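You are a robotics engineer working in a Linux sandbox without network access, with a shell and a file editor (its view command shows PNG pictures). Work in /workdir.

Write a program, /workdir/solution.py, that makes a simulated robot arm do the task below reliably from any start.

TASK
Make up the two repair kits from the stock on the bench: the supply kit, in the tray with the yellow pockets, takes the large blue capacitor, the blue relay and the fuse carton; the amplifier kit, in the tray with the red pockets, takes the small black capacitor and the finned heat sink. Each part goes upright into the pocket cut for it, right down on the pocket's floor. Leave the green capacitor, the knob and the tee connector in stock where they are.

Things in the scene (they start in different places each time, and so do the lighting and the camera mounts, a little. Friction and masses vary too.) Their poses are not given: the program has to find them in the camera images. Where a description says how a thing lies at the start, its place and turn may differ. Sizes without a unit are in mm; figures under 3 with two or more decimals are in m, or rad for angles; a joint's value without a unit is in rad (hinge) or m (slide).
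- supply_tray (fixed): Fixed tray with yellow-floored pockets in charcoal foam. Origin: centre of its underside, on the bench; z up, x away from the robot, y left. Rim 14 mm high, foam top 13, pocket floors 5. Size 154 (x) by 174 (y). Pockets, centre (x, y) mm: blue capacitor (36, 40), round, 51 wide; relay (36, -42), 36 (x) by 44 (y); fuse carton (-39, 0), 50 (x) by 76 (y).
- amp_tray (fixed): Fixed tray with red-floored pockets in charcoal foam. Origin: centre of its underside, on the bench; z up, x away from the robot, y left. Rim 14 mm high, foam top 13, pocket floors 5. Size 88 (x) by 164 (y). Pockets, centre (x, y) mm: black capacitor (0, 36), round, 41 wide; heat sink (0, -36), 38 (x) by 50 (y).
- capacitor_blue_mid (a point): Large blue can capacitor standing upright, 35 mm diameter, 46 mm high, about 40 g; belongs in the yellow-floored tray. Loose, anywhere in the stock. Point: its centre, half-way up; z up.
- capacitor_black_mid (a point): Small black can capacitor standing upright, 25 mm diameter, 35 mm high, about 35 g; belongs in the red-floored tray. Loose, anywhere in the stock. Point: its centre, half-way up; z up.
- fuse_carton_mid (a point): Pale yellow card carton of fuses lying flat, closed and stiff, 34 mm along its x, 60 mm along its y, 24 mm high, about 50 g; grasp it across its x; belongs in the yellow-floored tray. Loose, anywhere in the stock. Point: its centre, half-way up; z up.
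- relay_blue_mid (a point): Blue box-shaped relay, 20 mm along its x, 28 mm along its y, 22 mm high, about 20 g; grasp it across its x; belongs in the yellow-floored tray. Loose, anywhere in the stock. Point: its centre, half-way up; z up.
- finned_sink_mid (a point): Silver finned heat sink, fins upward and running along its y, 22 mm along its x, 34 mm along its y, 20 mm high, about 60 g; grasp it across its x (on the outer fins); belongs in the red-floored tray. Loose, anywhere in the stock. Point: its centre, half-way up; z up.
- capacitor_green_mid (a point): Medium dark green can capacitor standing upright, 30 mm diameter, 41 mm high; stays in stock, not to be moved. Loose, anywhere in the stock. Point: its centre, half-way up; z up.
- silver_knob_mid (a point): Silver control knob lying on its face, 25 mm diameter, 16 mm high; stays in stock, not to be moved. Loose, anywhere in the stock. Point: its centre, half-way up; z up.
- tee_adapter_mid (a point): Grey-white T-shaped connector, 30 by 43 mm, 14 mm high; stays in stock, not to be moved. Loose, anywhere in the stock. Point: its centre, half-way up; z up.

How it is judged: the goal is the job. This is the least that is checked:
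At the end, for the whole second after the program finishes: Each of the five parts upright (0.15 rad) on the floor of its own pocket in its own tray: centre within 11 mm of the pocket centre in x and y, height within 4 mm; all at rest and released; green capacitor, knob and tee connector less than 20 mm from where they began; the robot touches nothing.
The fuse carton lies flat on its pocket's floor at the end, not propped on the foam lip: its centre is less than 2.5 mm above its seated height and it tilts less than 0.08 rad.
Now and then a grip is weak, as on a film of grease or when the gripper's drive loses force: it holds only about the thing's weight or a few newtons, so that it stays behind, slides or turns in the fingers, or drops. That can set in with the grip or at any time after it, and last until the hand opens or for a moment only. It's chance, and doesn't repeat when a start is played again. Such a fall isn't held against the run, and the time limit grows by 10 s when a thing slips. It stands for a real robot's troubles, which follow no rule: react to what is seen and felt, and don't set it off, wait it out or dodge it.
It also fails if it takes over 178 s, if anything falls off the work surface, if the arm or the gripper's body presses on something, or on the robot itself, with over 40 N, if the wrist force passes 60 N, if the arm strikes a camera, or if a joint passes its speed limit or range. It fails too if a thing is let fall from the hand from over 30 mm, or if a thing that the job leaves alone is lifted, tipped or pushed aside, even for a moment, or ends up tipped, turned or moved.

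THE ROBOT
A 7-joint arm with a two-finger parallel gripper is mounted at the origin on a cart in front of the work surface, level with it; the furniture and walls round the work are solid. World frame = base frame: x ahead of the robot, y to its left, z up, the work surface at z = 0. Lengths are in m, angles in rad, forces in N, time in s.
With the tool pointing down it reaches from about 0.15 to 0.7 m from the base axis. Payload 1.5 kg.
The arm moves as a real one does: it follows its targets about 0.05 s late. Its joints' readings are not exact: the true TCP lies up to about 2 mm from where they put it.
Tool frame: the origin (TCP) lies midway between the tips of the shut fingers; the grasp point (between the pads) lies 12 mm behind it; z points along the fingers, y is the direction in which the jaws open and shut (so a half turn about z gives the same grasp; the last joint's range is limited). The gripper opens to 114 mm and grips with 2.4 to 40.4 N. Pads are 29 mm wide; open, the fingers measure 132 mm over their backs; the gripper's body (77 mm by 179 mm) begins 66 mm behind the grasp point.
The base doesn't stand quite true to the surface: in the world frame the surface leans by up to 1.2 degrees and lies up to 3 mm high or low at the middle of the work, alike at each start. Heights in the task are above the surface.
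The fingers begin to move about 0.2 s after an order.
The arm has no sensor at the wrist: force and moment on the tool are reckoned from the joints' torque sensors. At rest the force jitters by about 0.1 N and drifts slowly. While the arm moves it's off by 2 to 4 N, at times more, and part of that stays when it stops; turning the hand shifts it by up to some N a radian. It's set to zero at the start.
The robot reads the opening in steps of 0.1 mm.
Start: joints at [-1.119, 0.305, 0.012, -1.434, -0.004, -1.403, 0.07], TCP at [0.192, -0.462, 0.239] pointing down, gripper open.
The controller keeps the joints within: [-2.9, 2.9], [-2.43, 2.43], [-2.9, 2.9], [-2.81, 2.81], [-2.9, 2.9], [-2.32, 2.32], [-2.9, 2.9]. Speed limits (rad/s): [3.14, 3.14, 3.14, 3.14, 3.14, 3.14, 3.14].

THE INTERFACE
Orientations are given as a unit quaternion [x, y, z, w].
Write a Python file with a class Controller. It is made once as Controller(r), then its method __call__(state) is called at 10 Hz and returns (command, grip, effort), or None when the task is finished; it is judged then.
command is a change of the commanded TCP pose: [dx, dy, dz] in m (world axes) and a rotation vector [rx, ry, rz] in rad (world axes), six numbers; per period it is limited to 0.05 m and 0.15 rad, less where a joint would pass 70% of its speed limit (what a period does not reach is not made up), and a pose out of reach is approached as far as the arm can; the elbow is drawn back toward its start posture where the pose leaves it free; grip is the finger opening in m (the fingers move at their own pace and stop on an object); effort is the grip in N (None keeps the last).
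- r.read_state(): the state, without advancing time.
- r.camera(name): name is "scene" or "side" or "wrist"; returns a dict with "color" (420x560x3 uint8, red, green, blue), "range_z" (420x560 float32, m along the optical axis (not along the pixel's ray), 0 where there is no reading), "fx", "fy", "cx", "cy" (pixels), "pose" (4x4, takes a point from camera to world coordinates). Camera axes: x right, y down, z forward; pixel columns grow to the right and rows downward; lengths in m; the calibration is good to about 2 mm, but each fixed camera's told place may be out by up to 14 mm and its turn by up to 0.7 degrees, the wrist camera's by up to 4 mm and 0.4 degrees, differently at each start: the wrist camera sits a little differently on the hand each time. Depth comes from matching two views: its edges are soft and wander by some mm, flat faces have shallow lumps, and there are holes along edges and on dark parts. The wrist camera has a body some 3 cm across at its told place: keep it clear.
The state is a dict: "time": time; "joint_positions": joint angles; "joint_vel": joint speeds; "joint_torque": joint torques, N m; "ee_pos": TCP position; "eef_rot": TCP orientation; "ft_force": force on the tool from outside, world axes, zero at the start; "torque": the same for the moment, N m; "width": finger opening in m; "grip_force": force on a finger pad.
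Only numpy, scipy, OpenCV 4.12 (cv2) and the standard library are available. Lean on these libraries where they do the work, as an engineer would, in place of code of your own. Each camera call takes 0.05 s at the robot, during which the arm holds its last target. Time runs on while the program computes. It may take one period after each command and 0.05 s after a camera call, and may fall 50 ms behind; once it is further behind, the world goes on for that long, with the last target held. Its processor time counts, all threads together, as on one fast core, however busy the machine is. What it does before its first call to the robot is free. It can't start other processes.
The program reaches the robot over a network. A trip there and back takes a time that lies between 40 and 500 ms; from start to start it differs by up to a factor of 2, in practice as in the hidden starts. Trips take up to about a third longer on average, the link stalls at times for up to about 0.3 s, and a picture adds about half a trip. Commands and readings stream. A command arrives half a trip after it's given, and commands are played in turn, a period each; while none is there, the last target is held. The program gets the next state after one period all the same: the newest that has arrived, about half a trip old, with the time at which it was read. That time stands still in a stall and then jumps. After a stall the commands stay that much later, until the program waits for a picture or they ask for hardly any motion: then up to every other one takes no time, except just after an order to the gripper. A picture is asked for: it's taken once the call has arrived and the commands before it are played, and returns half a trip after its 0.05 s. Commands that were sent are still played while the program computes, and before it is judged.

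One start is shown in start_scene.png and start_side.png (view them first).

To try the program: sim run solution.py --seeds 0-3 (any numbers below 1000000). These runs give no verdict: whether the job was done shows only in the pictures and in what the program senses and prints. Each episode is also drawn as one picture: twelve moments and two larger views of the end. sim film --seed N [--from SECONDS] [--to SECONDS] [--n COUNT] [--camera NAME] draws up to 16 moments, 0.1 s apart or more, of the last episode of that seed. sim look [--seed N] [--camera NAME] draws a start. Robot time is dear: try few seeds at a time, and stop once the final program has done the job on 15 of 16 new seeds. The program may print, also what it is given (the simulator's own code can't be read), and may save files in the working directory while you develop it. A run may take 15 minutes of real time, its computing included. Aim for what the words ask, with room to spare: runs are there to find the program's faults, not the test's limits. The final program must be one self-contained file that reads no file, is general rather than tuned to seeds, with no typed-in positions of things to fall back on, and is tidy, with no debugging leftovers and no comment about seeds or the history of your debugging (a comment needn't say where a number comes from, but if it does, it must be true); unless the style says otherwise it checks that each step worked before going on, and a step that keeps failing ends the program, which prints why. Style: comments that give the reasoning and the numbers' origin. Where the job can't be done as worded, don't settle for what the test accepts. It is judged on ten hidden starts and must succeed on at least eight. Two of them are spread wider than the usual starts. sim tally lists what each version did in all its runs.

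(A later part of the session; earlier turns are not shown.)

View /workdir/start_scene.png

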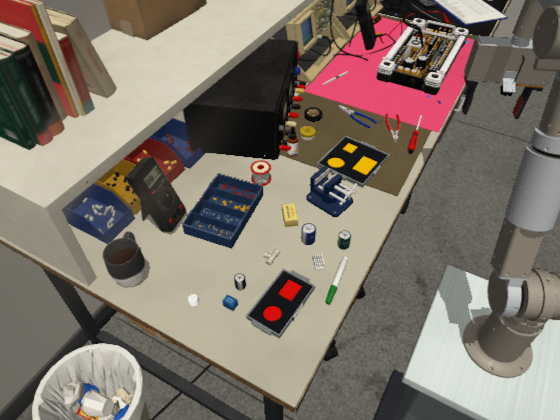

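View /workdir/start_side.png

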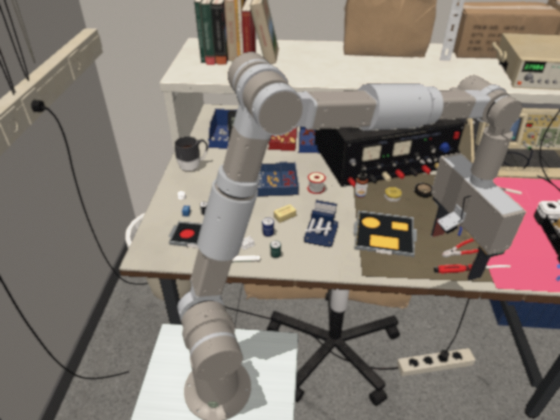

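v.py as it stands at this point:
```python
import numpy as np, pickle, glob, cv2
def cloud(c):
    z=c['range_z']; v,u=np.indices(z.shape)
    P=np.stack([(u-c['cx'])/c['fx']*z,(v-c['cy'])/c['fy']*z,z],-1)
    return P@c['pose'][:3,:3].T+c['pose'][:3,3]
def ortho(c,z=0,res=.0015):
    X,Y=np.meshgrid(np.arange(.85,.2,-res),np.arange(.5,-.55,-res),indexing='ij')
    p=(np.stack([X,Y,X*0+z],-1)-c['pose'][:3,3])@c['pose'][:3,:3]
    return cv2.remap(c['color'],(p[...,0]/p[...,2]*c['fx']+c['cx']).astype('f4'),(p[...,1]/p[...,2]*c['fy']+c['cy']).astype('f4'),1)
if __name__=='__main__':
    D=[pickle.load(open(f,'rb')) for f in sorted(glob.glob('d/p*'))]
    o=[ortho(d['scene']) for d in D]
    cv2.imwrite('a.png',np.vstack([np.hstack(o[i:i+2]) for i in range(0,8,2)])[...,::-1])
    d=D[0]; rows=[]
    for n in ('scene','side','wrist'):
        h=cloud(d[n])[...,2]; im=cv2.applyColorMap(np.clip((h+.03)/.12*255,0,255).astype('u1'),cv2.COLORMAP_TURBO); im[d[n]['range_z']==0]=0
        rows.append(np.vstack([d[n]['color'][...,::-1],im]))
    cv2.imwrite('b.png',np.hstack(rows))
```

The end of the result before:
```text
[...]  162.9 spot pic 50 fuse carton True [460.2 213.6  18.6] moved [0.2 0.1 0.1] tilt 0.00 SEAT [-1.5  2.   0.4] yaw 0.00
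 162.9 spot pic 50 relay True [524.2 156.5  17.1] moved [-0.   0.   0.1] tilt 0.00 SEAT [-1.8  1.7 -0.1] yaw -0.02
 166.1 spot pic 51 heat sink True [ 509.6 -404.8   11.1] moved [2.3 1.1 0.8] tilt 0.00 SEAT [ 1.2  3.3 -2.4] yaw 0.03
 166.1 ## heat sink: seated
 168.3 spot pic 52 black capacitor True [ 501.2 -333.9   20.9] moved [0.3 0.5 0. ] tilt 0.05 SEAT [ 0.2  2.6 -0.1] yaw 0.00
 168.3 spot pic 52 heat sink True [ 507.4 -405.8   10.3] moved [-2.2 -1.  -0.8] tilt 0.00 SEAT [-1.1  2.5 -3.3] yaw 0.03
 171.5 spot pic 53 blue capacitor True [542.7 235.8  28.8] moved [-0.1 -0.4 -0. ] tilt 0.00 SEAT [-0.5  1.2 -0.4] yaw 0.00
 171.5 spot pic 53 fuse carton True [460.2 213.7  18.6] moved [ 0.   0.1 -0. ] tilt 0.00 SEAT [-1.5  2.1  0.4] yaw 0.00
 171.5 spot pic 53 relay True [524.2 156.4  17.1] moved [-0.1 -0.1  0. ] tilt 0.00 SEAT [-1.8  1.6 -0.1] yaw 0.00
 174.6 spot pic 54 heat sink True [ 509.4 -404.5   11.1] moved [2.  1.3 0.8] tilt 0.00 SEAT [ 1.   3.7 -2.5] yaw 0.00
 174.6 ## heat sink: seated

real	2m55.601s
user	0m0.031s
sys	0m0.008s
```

```bash
cd /workdir; wc -l solution.py; head -42 d/r_79553894.txt; cat > tr.py <<'E'
import pickle,sys,numpy as np
np.set_printoptions(linewidth=200,suppress=True,precision=1)
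log,pics=pickle.load(open('d/r_%s.pkl'%sys.argv[1],'rb'))
for a,b in zip(sys.argv[2::2],sys.argv[3::2]):
  print()
  for st,p,g in log:
    if float(a)<=st['time']<=float(b): print('%.2f'%st['time'],p*1e3,(st['ee_pos']-p)*1e3,st['ft_force'],'%.0f %.1f %.1f'%(g*1e3,st['width']*1e3,st['grip_force']))
E
cat > sh.py <<'E'
from v import *
import sys
log,pics=pickle.load(open('d/r_%s.pkl'%sys.argv[1],'rb'))
def hm(c):
    if c['range_z'].dtype!=np.float32: c['range_z']=c['range_z'].astype('f4')/2e4
    h=cloud(c)[...,2]; im=cv2.applyColorMap(np.clip((h+.01)/.08*255,0,255).astype('u1'),cv2.COLORMAP_TURBO); im[c['range_z']==0]=0
    return np.vstack([c['color'][...,::-1],im])
cv2.imwrite('a.png',np.hstack([hm(pics[int(i)]) for i in sys.argv[2:]]))
E
python3 tr.py 79553887 14 20.8 42 47 96 99.5; python3 sh.py 79553887 14 26 27
```

View /workdir/a.png

```text
1029 solution.py
  12.2 survey 8 [('blue ca', [616.0, 158.0, 24.0]), ('black c', [454.0, 47.0, 18.0]), ('fuse ca', [448.0, -118.0, 12.0]), ('relay', [517.0, 61.0, 11.0]), ('heat si', [574.0, 29.0, 11.0]), ('green c', [557.0, -59.0, 21.0]), ('knob', [570.0, -123.0, 9.0]), ('tee con', [682.0, 268.0, 9.0])] [[505.0, -372.4, 3.5], [499.3, 203.1, 6.2]]
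  14.1 spot pic 8 fuse carton True [ 448.  -119.6   11.7] moved [-0.2 -1.6  0.2] tilt 0.00
  14.1 grasp fuse carton yaw 0.92 lean 0.00 0.052000000000000005 0.009
  21.1 hold pic 9 fuse carton [-0.9  0.   4. ] d [-0.9  0.   0. ] ang 0.00 w 33.6 F 25.0
  24.4 hold pic 10 fuse carton [-0.9  0.   4. ] d [-0.  0.  0.] ang 0.00 w 33.6 F 25.0
  28.1 touch fuse carton 0.1
  31.4 spot pic 11 fuse carton True [460.4 211.9  18.3] moved [-1.1  0.1  0. ] tilt 0.00 SEAT [-1.   0.4  0.1] yaw 0.00
  31.4 ## fuse carton: seated
  33.1 spot pic 12 blue capacitor True [616.9 157.9  24.3] moved [ 0.4 -0.2 -0.1] tilt 0.00
  33.1 grasp blue capacitor yaw 0.81 lean 0.00 0.053000000000000005 0.009
  38.5 hold pic 13 blue capacitor [ -0.8   0.  -12.2] d [-0.8  0.  -0.2] ang 0.00 w 34.5 F 25.0
  40.0 hold pic 14 blue capacitor [ -0.8   0.  -12.2] d [ 0.   0.  -0.1] ang 0.00 w 34.5 F 25.0
  43.7 touch blue capacitor -0.2
  46.7 spot pic 15 blue capacitor True [543.  235.8  29.1] moved [-0.3  0.8  0.1] tilt 0.00 SEAT [-0.3  1.3 -0.1] yaw 0.00
  46.7 ## blue capacitor: seated
  48.9 spot pic 16 relay True [517.5  60.   11.9] moved [ 0.5 -0.8  0.5] tilt 0.00
  48.9 grasp relay yaw -0.58 lean 0.00 0.038 0.009
  53.9 hold pic 17 relay [ 0.8  0.  -0.8] d [ 0.8  0.  -0.8] ang 0.00 w 19.8 F 25.0
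  56.9 hold pic 18 relay [ 0.8  0.  -0.9] d [-0.   0.  -0.1] ang 0.00 w 19.8 F 25.0
  60.9 touch relay 0.4
  63.9 spot pic 19 relay True [524.8 155.   17.5] moved [-0.6  0.3 -0.2] tilt 0.00 SEAT [-1.   0.4  0.3] yaw 0.03
  63.9 ## relay: seated
  65.4 spot pic 20 black capacitor True [454.1  46.   16.9] moved [ 0.5 -1.1 -0.6] tilt 0.00
  65.4 grasp black capacitor yaw 1.47 lean 0.00 0.043 0.009
  70.7 hold pic 21 black capacitor [-1.3  0.  -6.5] d [-1.3  0.   0. ] ang -0.01 w 24.5 F 25.0
  74.2 hold pic 22 black capacitor [-1.4  0.  -6.4] d [-0.1  0.   0.1] ang 0.00 w 24.5 F 25.0
  78.0 touch black capacitor -0.2
  81.4 spot pic 23 black capacitor True [ 500.9 -334.8   20.7] moved [-0.7  1.2 -0.1] tilt 0.00 SEAT [-0.2  1.8 -0.3] yaw 0.00
  81.4 ## black capacitor: seated
  83.6 spot pic 24 heat sink True [574.2  25.   10.8] moved [ 0.4 -3.7 -0.4] tilt 0.00
  83.6 grasp heat sink yaw 1.18 lean 0.00 0.039999999999999994 0.008680024953382257
  88.6 hold pic 25 heat sink [0.8 0.  3.3] d [0.8 0.  2.3] ang 0.11 w 21.0 F 25.0
  92.7 hold pic 26 heat sink [1. 0. 3.] d [ 0.2  0.  -0.2] ang -0.04 w 21.0 F 25.0
  96.4 touch heat sink -1.0
  99.4 spot pic 27 heat sink True [ 508.5 -409.2   11.2] moved [-0.9 -1.2 -1.3] tilt 0.00 SEAT [-0.4 -1.  -2.3] yaw 0.03
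  99.4 ## heat sink: seated
 101.7 spot pic 28 black capacitor True [ 500.8 -333.9   20.9] moved [-0.1  0.9  0.2] tilt 0.00 SEAT [-0.2  2.7 -0.1] yaw 0.00
 101.7 spot pic 28 heat sink True [ 507.4 -405.2   10.2] moved [-1.1  4.  -1. ] tilt 0.00 SEAT [-1.   3.2 -3.3] yaw 0.03
 104.7 spot pic 29 blue capacitor True [542.7 236.   28.7] moved [-0.3  0.2 -0.4] tilt 0.00 SEAT [-0.5  1.4 -0.5] yaw 0.00
 104.7 spot pic 29 fuse carton True [460.1 213.4  18.5] moved [-0.3  1.5  0.2] tilt 0.00 SEAT [-1.5  1.8  0.3] yaw 0.00
 104.7 spot pic 29 relay True [524.3 156.6  17. ] moved [-0.5  1.6 -0.5] tilt 0.00 SEAT [-1.8  1.8 -0.3] yaw -0.02
 107.8 spot pic 30 heat sink True [ 509.4 -404.7   11.1] moved [2.  0.4 0.9] tilt 0.00 SEAT [ 1.   3.4 -2.4] yaw 0.00

14.08 [ 511.6 -123.3  118.3] [-4.1 -0.2  6.9] [-0.2  5.5  0.4] 38 80.0 0.0
14.18 [ 512.  -123.2  111.7] [-4.4 -0.1 13.5] [0.4 5.4 0.1] 38 80.0 0.0
14.29 [ 512.2 -123.1  107.2] [-3.7 -0.  17.2] [-1.7  5.4  0.4] 38 80.0 0.0
14.37 [ 512.3 -123.1  105. ] [-2.5  0.  16.9] [-1.3  6.1  0.1] 38 79.6 0.0
14.47 [ 512.3 -123.1  105. ] [-1.6 -0.4 11.1] [0.8 5.  0.3] 38 71.3 0.0
14.58 [ 512.3 -123.1  105. ] [-3.6 -0.3  3.9] [1.  5.8 0.4] 38 58.5 0.0
14.69 [ 512.3 -123.1  105. ] [-3.8 -0.5  0.7] [0.5 5.4 0.6] 38 46.3 0.0
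14.77 [ 512.3 -123.1  103.3] [-3.7 -0.6  1.9] [0.3 4.9 0.7] 38 39.9 0.0
14.88 [ 512.3 -123.1   98.3] [-3.7 -0.7  7. ] [0.5 5.6 0.7] 38 38.1 0.0
14.98 [ 512.3 -123.1   88.3] [-3.7 -0.7 16.9] [0.3 5.1 0.8] 38 38.0 0.0
15.09 [ 512.3 -123.1   75. ] [-3.7 -0.8 29. ] [0.1 4.  1.4] 38 38.0 0.0
15.18 [ 512.3 -123.1   60.1] [-3.5 -0.9 40.4] [ 1.2  5.1 -0.3] 38 38.0 0.0
15.29 [ 512.3 -123.1   46.8] [-3.3 -0.8 43.2] [-0.5  5.7  0.8] 38 38.0 0.0
15.39 [ 512.3 -123.1   37. ] [-3.6 -0.7 39.8] [-0.4  5.7 -0.2] 38 38.0 0.0
15.49 [ 512.3 -123.1   32.1] [-3.9 -0.6 29.9] [ 0.3  4.8 -0.4] 38 38.0 0.0
15.53 [ 512.3 -123.1   30.5] [-4.  -0.5 25.5] [ 0.2  5.8 -0.4] 38 38.0 0.0
15.69 [ 512.3 -123.1   30.5] [-4.4 -0.5  7.5] [-0.   5.1 -0.8] 38 38.0 0.0
15.77 [ 512.3 -123.1   30.5] [-4.8 -0.5  4.4] [-0.4  6.4 -0.2] 38 38.0 0.0
15.86 [ 512.3 -123.1   30.5] [-4.4 -0.6  1.1] [-1.7  5.  -0.3] 38 38.0 0.0
15.98 [ 512.3 -123.1   30.5] [-3.8 -0.7  0.2] [-1.4  4.9  0.2] 38 38.0 0.0
16.08 [ 512.3 -123.1   30.5] [-3.8 -0.7  0.3] [-1.5  4.3  0.9] 38 38.0 0.0
16.18 [ 512.3 -123.1   30.5] [-3.7 -0.7  0.3] [-1.4  4.3  0.7] 38 38.0 0.0
16.29 [ 512.3 -123.1   30.5] [-3.7 -0.7  0.3] [-1.2  4.6  0.8] 38 38.0 0.0
16.39 [ 512.3 -123.1   30.5] [-3.7 -0.7  0.3] [-1.2  4.2  0.7] 38 38.0 0.0
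16.46 [ 512.3 -123.1   30.5] [-3.8 -0.7  0.3] [-1.   4.5  0.8] 38 38.0 0.0
16.57 [ 512.3 -123.1   30.5] [-3.9 -0.7  0.3] [-1.2  4.6  0.7] 38 38.0 0.0
16.68 [ 512.3 -123.1   30.5] [-4.  -0.7  0.3] [-1.6  4.6  1. ] 38 38.0 0.0
16.78 [ 512.3 -123.1   30.5] [-4.  -0.7  0.3] [-1.4  4.2  0.9] 38 38.0 0.0
16.88 [ 512.3 -123.1   30.5] [-4.  -0.7  0.3] [-1.4  4.3  0.9] 38 38.0 0.0
16.98 [ 512.3 -123.1   30.5] [-4.1 -0.7  0.3] [-1.6  4.3  0.8] 38 38.0 0.0
17.09 [ 512.3 -123.1   30.5] [-4.1 -0.7  0.3] [-1.6  4.2  0.9] 38 38.0 0.0
17.19 [ 508.7 -123.6   30.8] [-0.5 -0.1  0. ] [-1.6  4.6  1. ] 38 38.0 0.0
17.27 [ 509.6 -123.5   30.7] [-1.4 -0.2 -0.1] [-1.5  4.3  1.2] 38 38.0 0.0
17.39 [ 511.  -123.3   30.6] [-2.8 -0.4 -0.1] [-0.9  4.3  0.8] 38 38.0 0.0
17.48 [ 511.9 -123.1   30.6] [-3.8 -0.5 -0.2] [-0.2  4.7  0.8] 38 38.0 0.0
17.57 [ 512.3 -123.1   30.5] [-5.  -0.3 -0.8] [-0.3  5.6 -0.1] 38 38.0 0.0
17.69 [ 512.3 -123.1   30.5] [-4.5 -0.2 -0.6] [-0.3  5.4 -1. ] 38 38.0 0.0
17.79 [ 512.3 -123.1   30.5] [-1.7 -0.1 -0.4] [0.2 6.6 1.3] 38 38.0 0.0
17.88 [ 512.3 -123.1   30. ] [ 0.2 -0.   0.4] [0.7 5.6 0.2] 38 38.0 0.0
17.98 [ 512.3 -123.1   28.3] [0.2 0.  2. ] [-0.9  5.4 -0. ] 38 38.0 0.0
18.08 [ 512.3 -123.1   25. ] [ 0.1 -0.   5.4] [-0.8  5.4 -0. ] 38 38.0 0.0
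18.18 [ 512.3 -123.1   20.6] [ 0.1 -0.1  9.7] [-0.3  4.7  0.4] 38 38.0 0.0
18.28 [ 512.3 -123.1   16.4] [ 0.3 -0.1 13. ] [0.2 4.9 0.6] 38 38.0 0.0
18.38 [ 512.3 -123.1   13.4] [ 1.7 -0.4 14.1] [-0.7  5.1  1. ] 38 38.0 0.0
18.48 [ 512.3 -123.1   12. ] [ 2.5 -0.5 11.9] [0.3 5.4 0.5] 38 38.0 0.0
18.57 [ 512.3 -123.1   11.5] [ 1.6 -0.3  8.2] [ 0.2  4.1 -0.5] 38 38.0 0.0
18.69 [ 512.3 -123.1   11.5] [ 0.8 -0.1  3.1] [0.2 5.1 0.7] 0 38.0 0.0
18.78 [ 512.3 -123.1   11.5] [ 0.4 -0.   1.1] [-0.3  5.2 -0.9] 0 38.0 0.0
18.88 [ 512.3 -123.1   11.5] [0.4 0.  0.2] [0.5 4.  0.5] 0 38.0 0.0
18.99 [ 512.3 -123.1   11.5] [ 0.3  0.  -0. ] [0.7 3.4 0.9] 0 38.0 0.0
19.08 [ 512.3 -123.1   11.5] [ 0.3  0.1 -0. ] [0.6 3.2 0.6] 0 38.0 0.0
19.18 [ 512.3 -123.1   11.5] [ 0.3  0.1 -0.1] [0.5 3.2 0.9] 0 31.8 0.0
19.29 [ 512.3 -123.1   11.5] [ 0.3  0.1 -0.1] [ 1.1  3.2 -0.1] 0 19.8 25.3
19.39 [ 512.3 -123.1   11.5] [ 0.3  0.1 -0.1] [1.2 3.5 0.4] 0 19.8 25.0
19.49 [ 512.3 -123.1   12.4] [ 0.3  0.1 -1. ] [1.1 3.4 0.6] 0 19.8 25.0
19.59 [ 512.3 -123.1   15.1] [ 0.2 -0.1 -3.6] [ 0.6  3.6 -0.1] 0 19.8 25.0
19.68 [ 512.3 -123.1   20.4] [ 0.1 -0.2 -8.9] [0.1 3.7 0.1] 0 19.8 25.0
19.78 [ 512.3 -123.1   27.2] [  0.1  -0.1 -15.7] [ 0.1  3.4 -0.1] 0 19.8 25.0
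19.88 [ 512.3 -123.1   33.6] [ -1.2   0.2 -22.1] [ 0.6  3.6 -1. ] 0 19.8 25.0
19.97 [ 512.3 -123.1   38. ] [ -3.5   0.7 -25.3] [ 0.2  4.9 -1.2] 0 19.8 25.0
20.09 [ 512.3 -123.1   40. ] [ -4.    0.8 -18.9] [ 0.4  5.5 -2.3] 0 19.8 25.0
20.18 [ 512.3 -123.1   40.5] [ -0.5   0.  -11.9] [ 0.2  4.1 -0.2] 0 19.8 25.0
20.25 [ 512.3 -123.1   40.5] [ 0. -0. -7.] [-0.1  5.1 -1.5] 0 19.8 25.0
20.39 [ 512.3 -123.1   40.5] [ 0.3 -0.1 -1.5] [ 1.1  6.1 -1.1] 0 19.8 25.0
20.49 [ 512.3 -123.1   42.7] [ 0.2 -0.  -2.6] [ 0.7  4.1 -1.3] 0 19.8 25.0

42.08 [ 512.7 -334.7   27.5] [-0.7  0.4  1.4] [ 0.4 -0.   0.4] 0 34.5 25.0
42.16 [ 512.7 -334.7   27.5] [-0.2  0.1  0.3] [0.4 0.3 0.6] 0 34.5 25.0
42.26 [ 512.7 -334.7   27.5] [-0.1  0.1 -0. ] [-0.2  0.5  0.6] 0 34.5 25.0
42.37 [ 512.7 -334.7   27.3] [0.  0.  0.1] [0.2 0.8 0.8] 0 34.5 25.0
42.46 [ 512.7 -334.7   26.8] [0.  0.  0.5] [0.1 1.  0.6] 0 34.5 25.0
42.58 [ 512.7 -334.7   25.8] [0.  0.  1.4] [0.1 1.2 0.2] 0 34.5 25.0
42.66 [ 512.7 -334.7   24.5] [0.1 0.  2.7] [-0.1  1.4  0. ] 0 34.5 25.0
42.77 [ 512.7 -334.7   23. ] [ 0.1 -0.   4. ] [-0.7  0.2 -0.7] 0 34.5 25.0
42.87 [ 512.7 -334.7   21.5] [ 0.3 -0.1  4.9] [-1.8  0.4 -1.1] 0 34.5 25.0
42.97 [ 512.7 -334.7   20. ] [ 0.2 -0.1  5. ] [ 0.7  1.2 -0.2] 0 34.5 25.0
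43.08 [ 512.7 -334.7   18.8] [ 0.2 -0.   4.5] [-0.3  0.1 -0.3] 0 34.5 25.0
43.17 [ 512.7 -334.7   18. ] [ 0.1 -0.   3.7] [0.6 2.1 0.5] 0 34.5 25.0
43.27 [ 512.7 -334.7   17.6] [ 0.1 -0.   2.6] [ 0.1  1.4 -0. ] 0 34.5 25.0
43.38 [ 512.7 -334.7   17.5] [ 0.1 -0.   1.4] [0.5 0.5 0. ] 0 34.5 25.0
43.46 [ 512.7 -334.7   17.4] [0.1 0.  0.7] [ 1.6  1.6 -0.6] 0 34.5 25.0
43.58 [ 512.7 -334.7   17.2] [ 0.1 -0.   0.3] [ 2.2  0.9 -0.8] 0 34.5 25.0
43.67 [ 512.7 -334.7   16.9] [ 0.1 -0.   0.5] [ 1.8  0.7 -1.2] 0 34.5 25.0
43.77 [ 512.7 -334.7   16.5] [ 0.1 -0.   0.9] [ 2.1  0.6 -1.4] 0 34.5 25.0
43.88 [ 512.7 -334.7   16. ] [ 0.2 -0.   1.4] [ 2.2  0.3 -0.7] 0 34.5 25.0
43.98 [ 512.7 -334.7   15.5] [ 0.2 -0.1  1.5] [1.3 0.4 0.2] 0 34.5 25.0
44.08 [ 512.7 -334.7   15. ] [ 0.1 -0.   1.5] [1.4 0.4 0.1] 0 34.5 25.0
44.17 [ 512.7 -334.7   14.5] [ 0.1 -0.   1.5] [1.  0.5 0.3] 0 34.5 25.0
44.27 [ 512.7 -334.7   14. ] [ 0.1 -0.   1.5] [ 0.9  1.  -0.7] 0 34.5 25.0
44.38 [ 512.7 -334.7   13.5] [ 0.1 -0.   1.5] [ 0.2  1.3 -0.6] 0 34.5 25.0
44.48 [ 512.7 -334.7   13. ] [ 0.1 -0.1  1.7] [0.1 1.5 1. ] 0 34.5 25.0
44.55 [ 512.7 -334.7   12.7] [ 0.2 -0.1  2. ] [0.1 1.  1.3] 0 34.5 25.0
44.67 [ 512.7 -334.7   12.5] [ 0.2 -0.2  2. ] [0.  1.5 2.8] 0 34.5 25.0
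44.76 [ 512.7 -334.7   12.5] [ 0.2 -0.2  2. ] [-0.8  1.8  4.1] 0 34.5 25.0
44.88 [ 512.7 -334.7   12.5] [ 0.3 -0.3  2. ] [-1.   1.7  5.6] 0 34.5 25.0
44.96 [ 512.7 -334.7   12.5] [ 0.3 -0.3  2. ] [-0.9  1.7  6.1] 0 34.5 25.0
45.08 [ 512.7 -334.7   12.5] [ 0.3 -0.3  2. ] [-1.1  1.8  6.2] 0 34.5 25.0
45.17 [ 512.7 -334.7   12.5] [ 0.3 -0.3  2. ] [-1.2  1.7  6.5] 46 34.5 25.0
45.27 [ 512.7 -334.7   12.5] [ 0.3 -0.3  2. ] [-1.2  1.8  6.6] 46 34.5 25.0
45.38 [ 512.7 -334.7   12.5] [ 0.3 -0.3  2. ] [-1.   1.8  6.7] 46 34.5 25.0
45.48 [ 512.7 -334.7   12.5] [ 0.3 -0.3  1.9] [-1.   1.9  6.8] 46 34.5 25.0
45.57 [ 512.7 -334.7   12.5] [ 0.7 -0.7  1.6] [-0.7 -0.2 -0.4] 46 35.4 0.0
45.67 [ 512.7 -334.7   12.5] [ 1.  -1.  -0.2] [-0.1 -0.4  2. ] 46 44.0 0.5
45.76 [ 512.7 -334.7   14.7] [ 0.2 -1.3 -2.5] [ 1.1 -0.4  1.5] 46 46.0 0.7
45.87 [ 512.7 -334.6   21.4] [ 0.  -1.4 -9.1] [-0.1 -0.3  2. ] 46 46.4 0.8
45.98 [ 512.6 -334.4   34.7] [ -0.   -1.5 -22.5] [-0.5  1.1  2.4] 46 46.5 0.9
46.07 [ 512.5 -334.2   52.5] [  0.1  -1.7 -40.2] [-0.1  0.1  1. ] 46 46.5 0.6
46.17 [ 512.4 -334.1   72.5] [ -5.6   2.1 -58.1] [-1.8 -0.  -2.4] 46 46.5 0.0
46.27 [ 512.4 -334.1   91.6] [ -3.6   1.5 -64.3] [-0.2  2.3 -1.1] 46 46.5 0.0
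46.37 [ 512.4 -334.   107.8] [ -0.3   0.7 -63. ] [ 1.5  0.  -0.9] 46 46.5 0.0
46.46 [ 512.4 -334.   118.6] [ -0.    1.7 -55.5] [ 1.6  1.6 -1.5] 46 46.5 0.0
46.58 [ 512.4 -334.   123.6] [  0.3   1.9 -37.4] [-1.3  1.2  0.2] 46 46.5 0.0
46.67 [ 512.4 -334.   125. ] [  0.5   2.  -23.3] [ 0.8  1.  -1. ] 46 46.5 0.0
46.77 [ 512.4 -334.   125. ] [  0.6   2.  -10. ] [1.1 1.1 0.1] 80 46.5 0.0
46.88 [ 512.4 -334.   125. ] [ 0.4  1.6 -3.4] [1.2 1.6 0.2] 80 46.5 0.0
46.98 [ 512.4 -334.   125. ] [ 0.1  1.1 -1.3] [0.1 0.6 0.5] 80 46.5 0.0

96.03 [435.9 194.7  27. ] [0.5 0.2 5.1] [-1.  -0.9 -2.1] 0 21.0 24.9
96.12 [435.9 194.7  25.5] [0.7 0.3 5.7] [-1.6 -1.4 -1.7] 0 21.0 24.9
96.24 [435.9 194.7  24. ] [1.1 0.5 5.6] [-1.  -1.8 -0.1] 0 21.0 24.9
96.34 [435.9 194.7  22.8] [1.6 0.7 5.4] [-1.1  0.1 -0.1] 0 21.0 24.9
96.43 [435.9 194.7  22. ] [2.  0.9 5. ] [0.5 0.7 0.3] 0 21.0 24.9
96.54 [435.9 194.7  21.6] [1.4 0.6 3.4] [-0.2  1.1  0.4] 0 21.0 24.9
96.63 [435.9 194.7  21.5] [0.9 0.4 2. ] [-1.6  0.4  0.6] 0 21.0 24.9
96.74 [435.9 194.7  21.4] [0.5 0.2 0.9] [-0.8  0.2 -0. ] 0 21.0 24.9
96.83 [435.9 194.7  21.3] [0.4 0.1 0.5] [-0.2  0.3  0.2] 0 21.0 24.9
96.93 [435.9 194.7  20.9] [0.3 0.1 0.6] [-0.2  0.4  0.8] 0 21.0 24.9
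97.03 [435.9 194.7  20.5] [0.2 0.  1. ] [-0.6  0.4  0.9] 0 21.0 24.9
97.12 [435.9 194.7  20. ] [0.2 0.  1.4] [-0.4  0.1  0.2] 0 21.0 24.9
97.21 [435.9 194.7  19.5] [0.2 0.  1.7] [ 0.1 -1.3 -0.1] 0 21.0 24.9
97.34 [435.9 194.7  19. ] [ 0.1 -0.   1.6] [-0.5  1.  -0.4] 0 21.0 24.9
97.44 [435.9 194.7  18.5] [ 0.1 -0.   1.6] [-0.2  0.6  0.1] 0 21.0 24.9
97.53 [435.9 194.7  18. ] [ 0.1 -0.   1.6] [-0.6  1.   0.6] 0 21.0 24.9
97.62 [435.9 194.7  17.5] [ 0.1 -0.   1.6] [-1.   0.2 -0. ] 0 21.0 24.9
97.72 [435.9 194.7  17. ] [ 0.1 -0.   1.6] [-0.5  0.1 -0.8] 0 21.0 24.9
97.84 [435.9 194.7  16.7] [ 0.1 -0.   1.3] [-0.9 -0.3 -0.3] 0 21.0 24.9
97.94 [435.9 194.7  16.5] [ 0.1 -0.   1. ] [-0.1 -0.1  0. ] 0 21.0 24.9
98.03 [435.9 194.7  16.5] [ 0.1 -0.   0.8] [-0.6 -0.2  1.9] 0 21.0 24.9
98.14 [435.9 194.7  16.5] [0.1 0.  0.7] [-0.6 -0.8  4.1] 0 21.0 24.9
98.24 [435.9 194.7  16.5] [0.1 0.  0.7] [-1.  -0.9  5.1] 0 21.0 24.9
98.33 [435.9 194.7  16.5] [0.1 0.  0.6] [-1.3 -1.   5.9] 0 21.0 24.9
98.43 [435.9 194.7  16.5] [0.1 0.1 0.6] [-1.7 -1.3  6.9] 33 21.0 24.9
98.53 [435.9 194.7  16.5] [0.1 0.1 0.6] [-1.6 -1.4  6.8] 33 21.0 24.9
98.64 [435.9 194.7  16.5] [0.1 0.1 0.6] [-1.6 -1.2  6.9] 33 21.0 24.9
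98.72 [435.9 194.7  16.5] [0.1 0.1 0.6] [-1.6 -1.3  7. ] 33 21.0 24.9
98.84 [435.9 194.7  16.5] [0.5 0.4 0.4] [-0.6 -1.3  0.2] 33 21.8 0.0
98.93 [435.9 194.7  16.5] [ 0.9  0.7 -0.4] [-1.3 -1.   0.8] 33 29.5 0.0
99.04 [435.9 194.6  18.7] [-0.3  0.3 -2.8] [0.1 0.4 0.6] 33 32.6 0.0
99.14 [435.9 194.3  25.4] [-0.2  0.4 -9.4] [0.2 0.3 0.8] 33 32.9 0.0
99.23 [435.9 193.7  38.7] [ -0.2   0.9 -22.7] [-0.1  0.4  0.2] 33 33.0 0.0
99.33 [435.9 193.1  56.5] [ -1.4   0.7 -40.5] [ 0.1 -0.   0.2] 33 33.0 0.0
99.44 [435.9 192.7  76.4] [ -3.4  -0.1 -56.6] [-0.  -0.8 -1.7] 33 33.0 0.0
```

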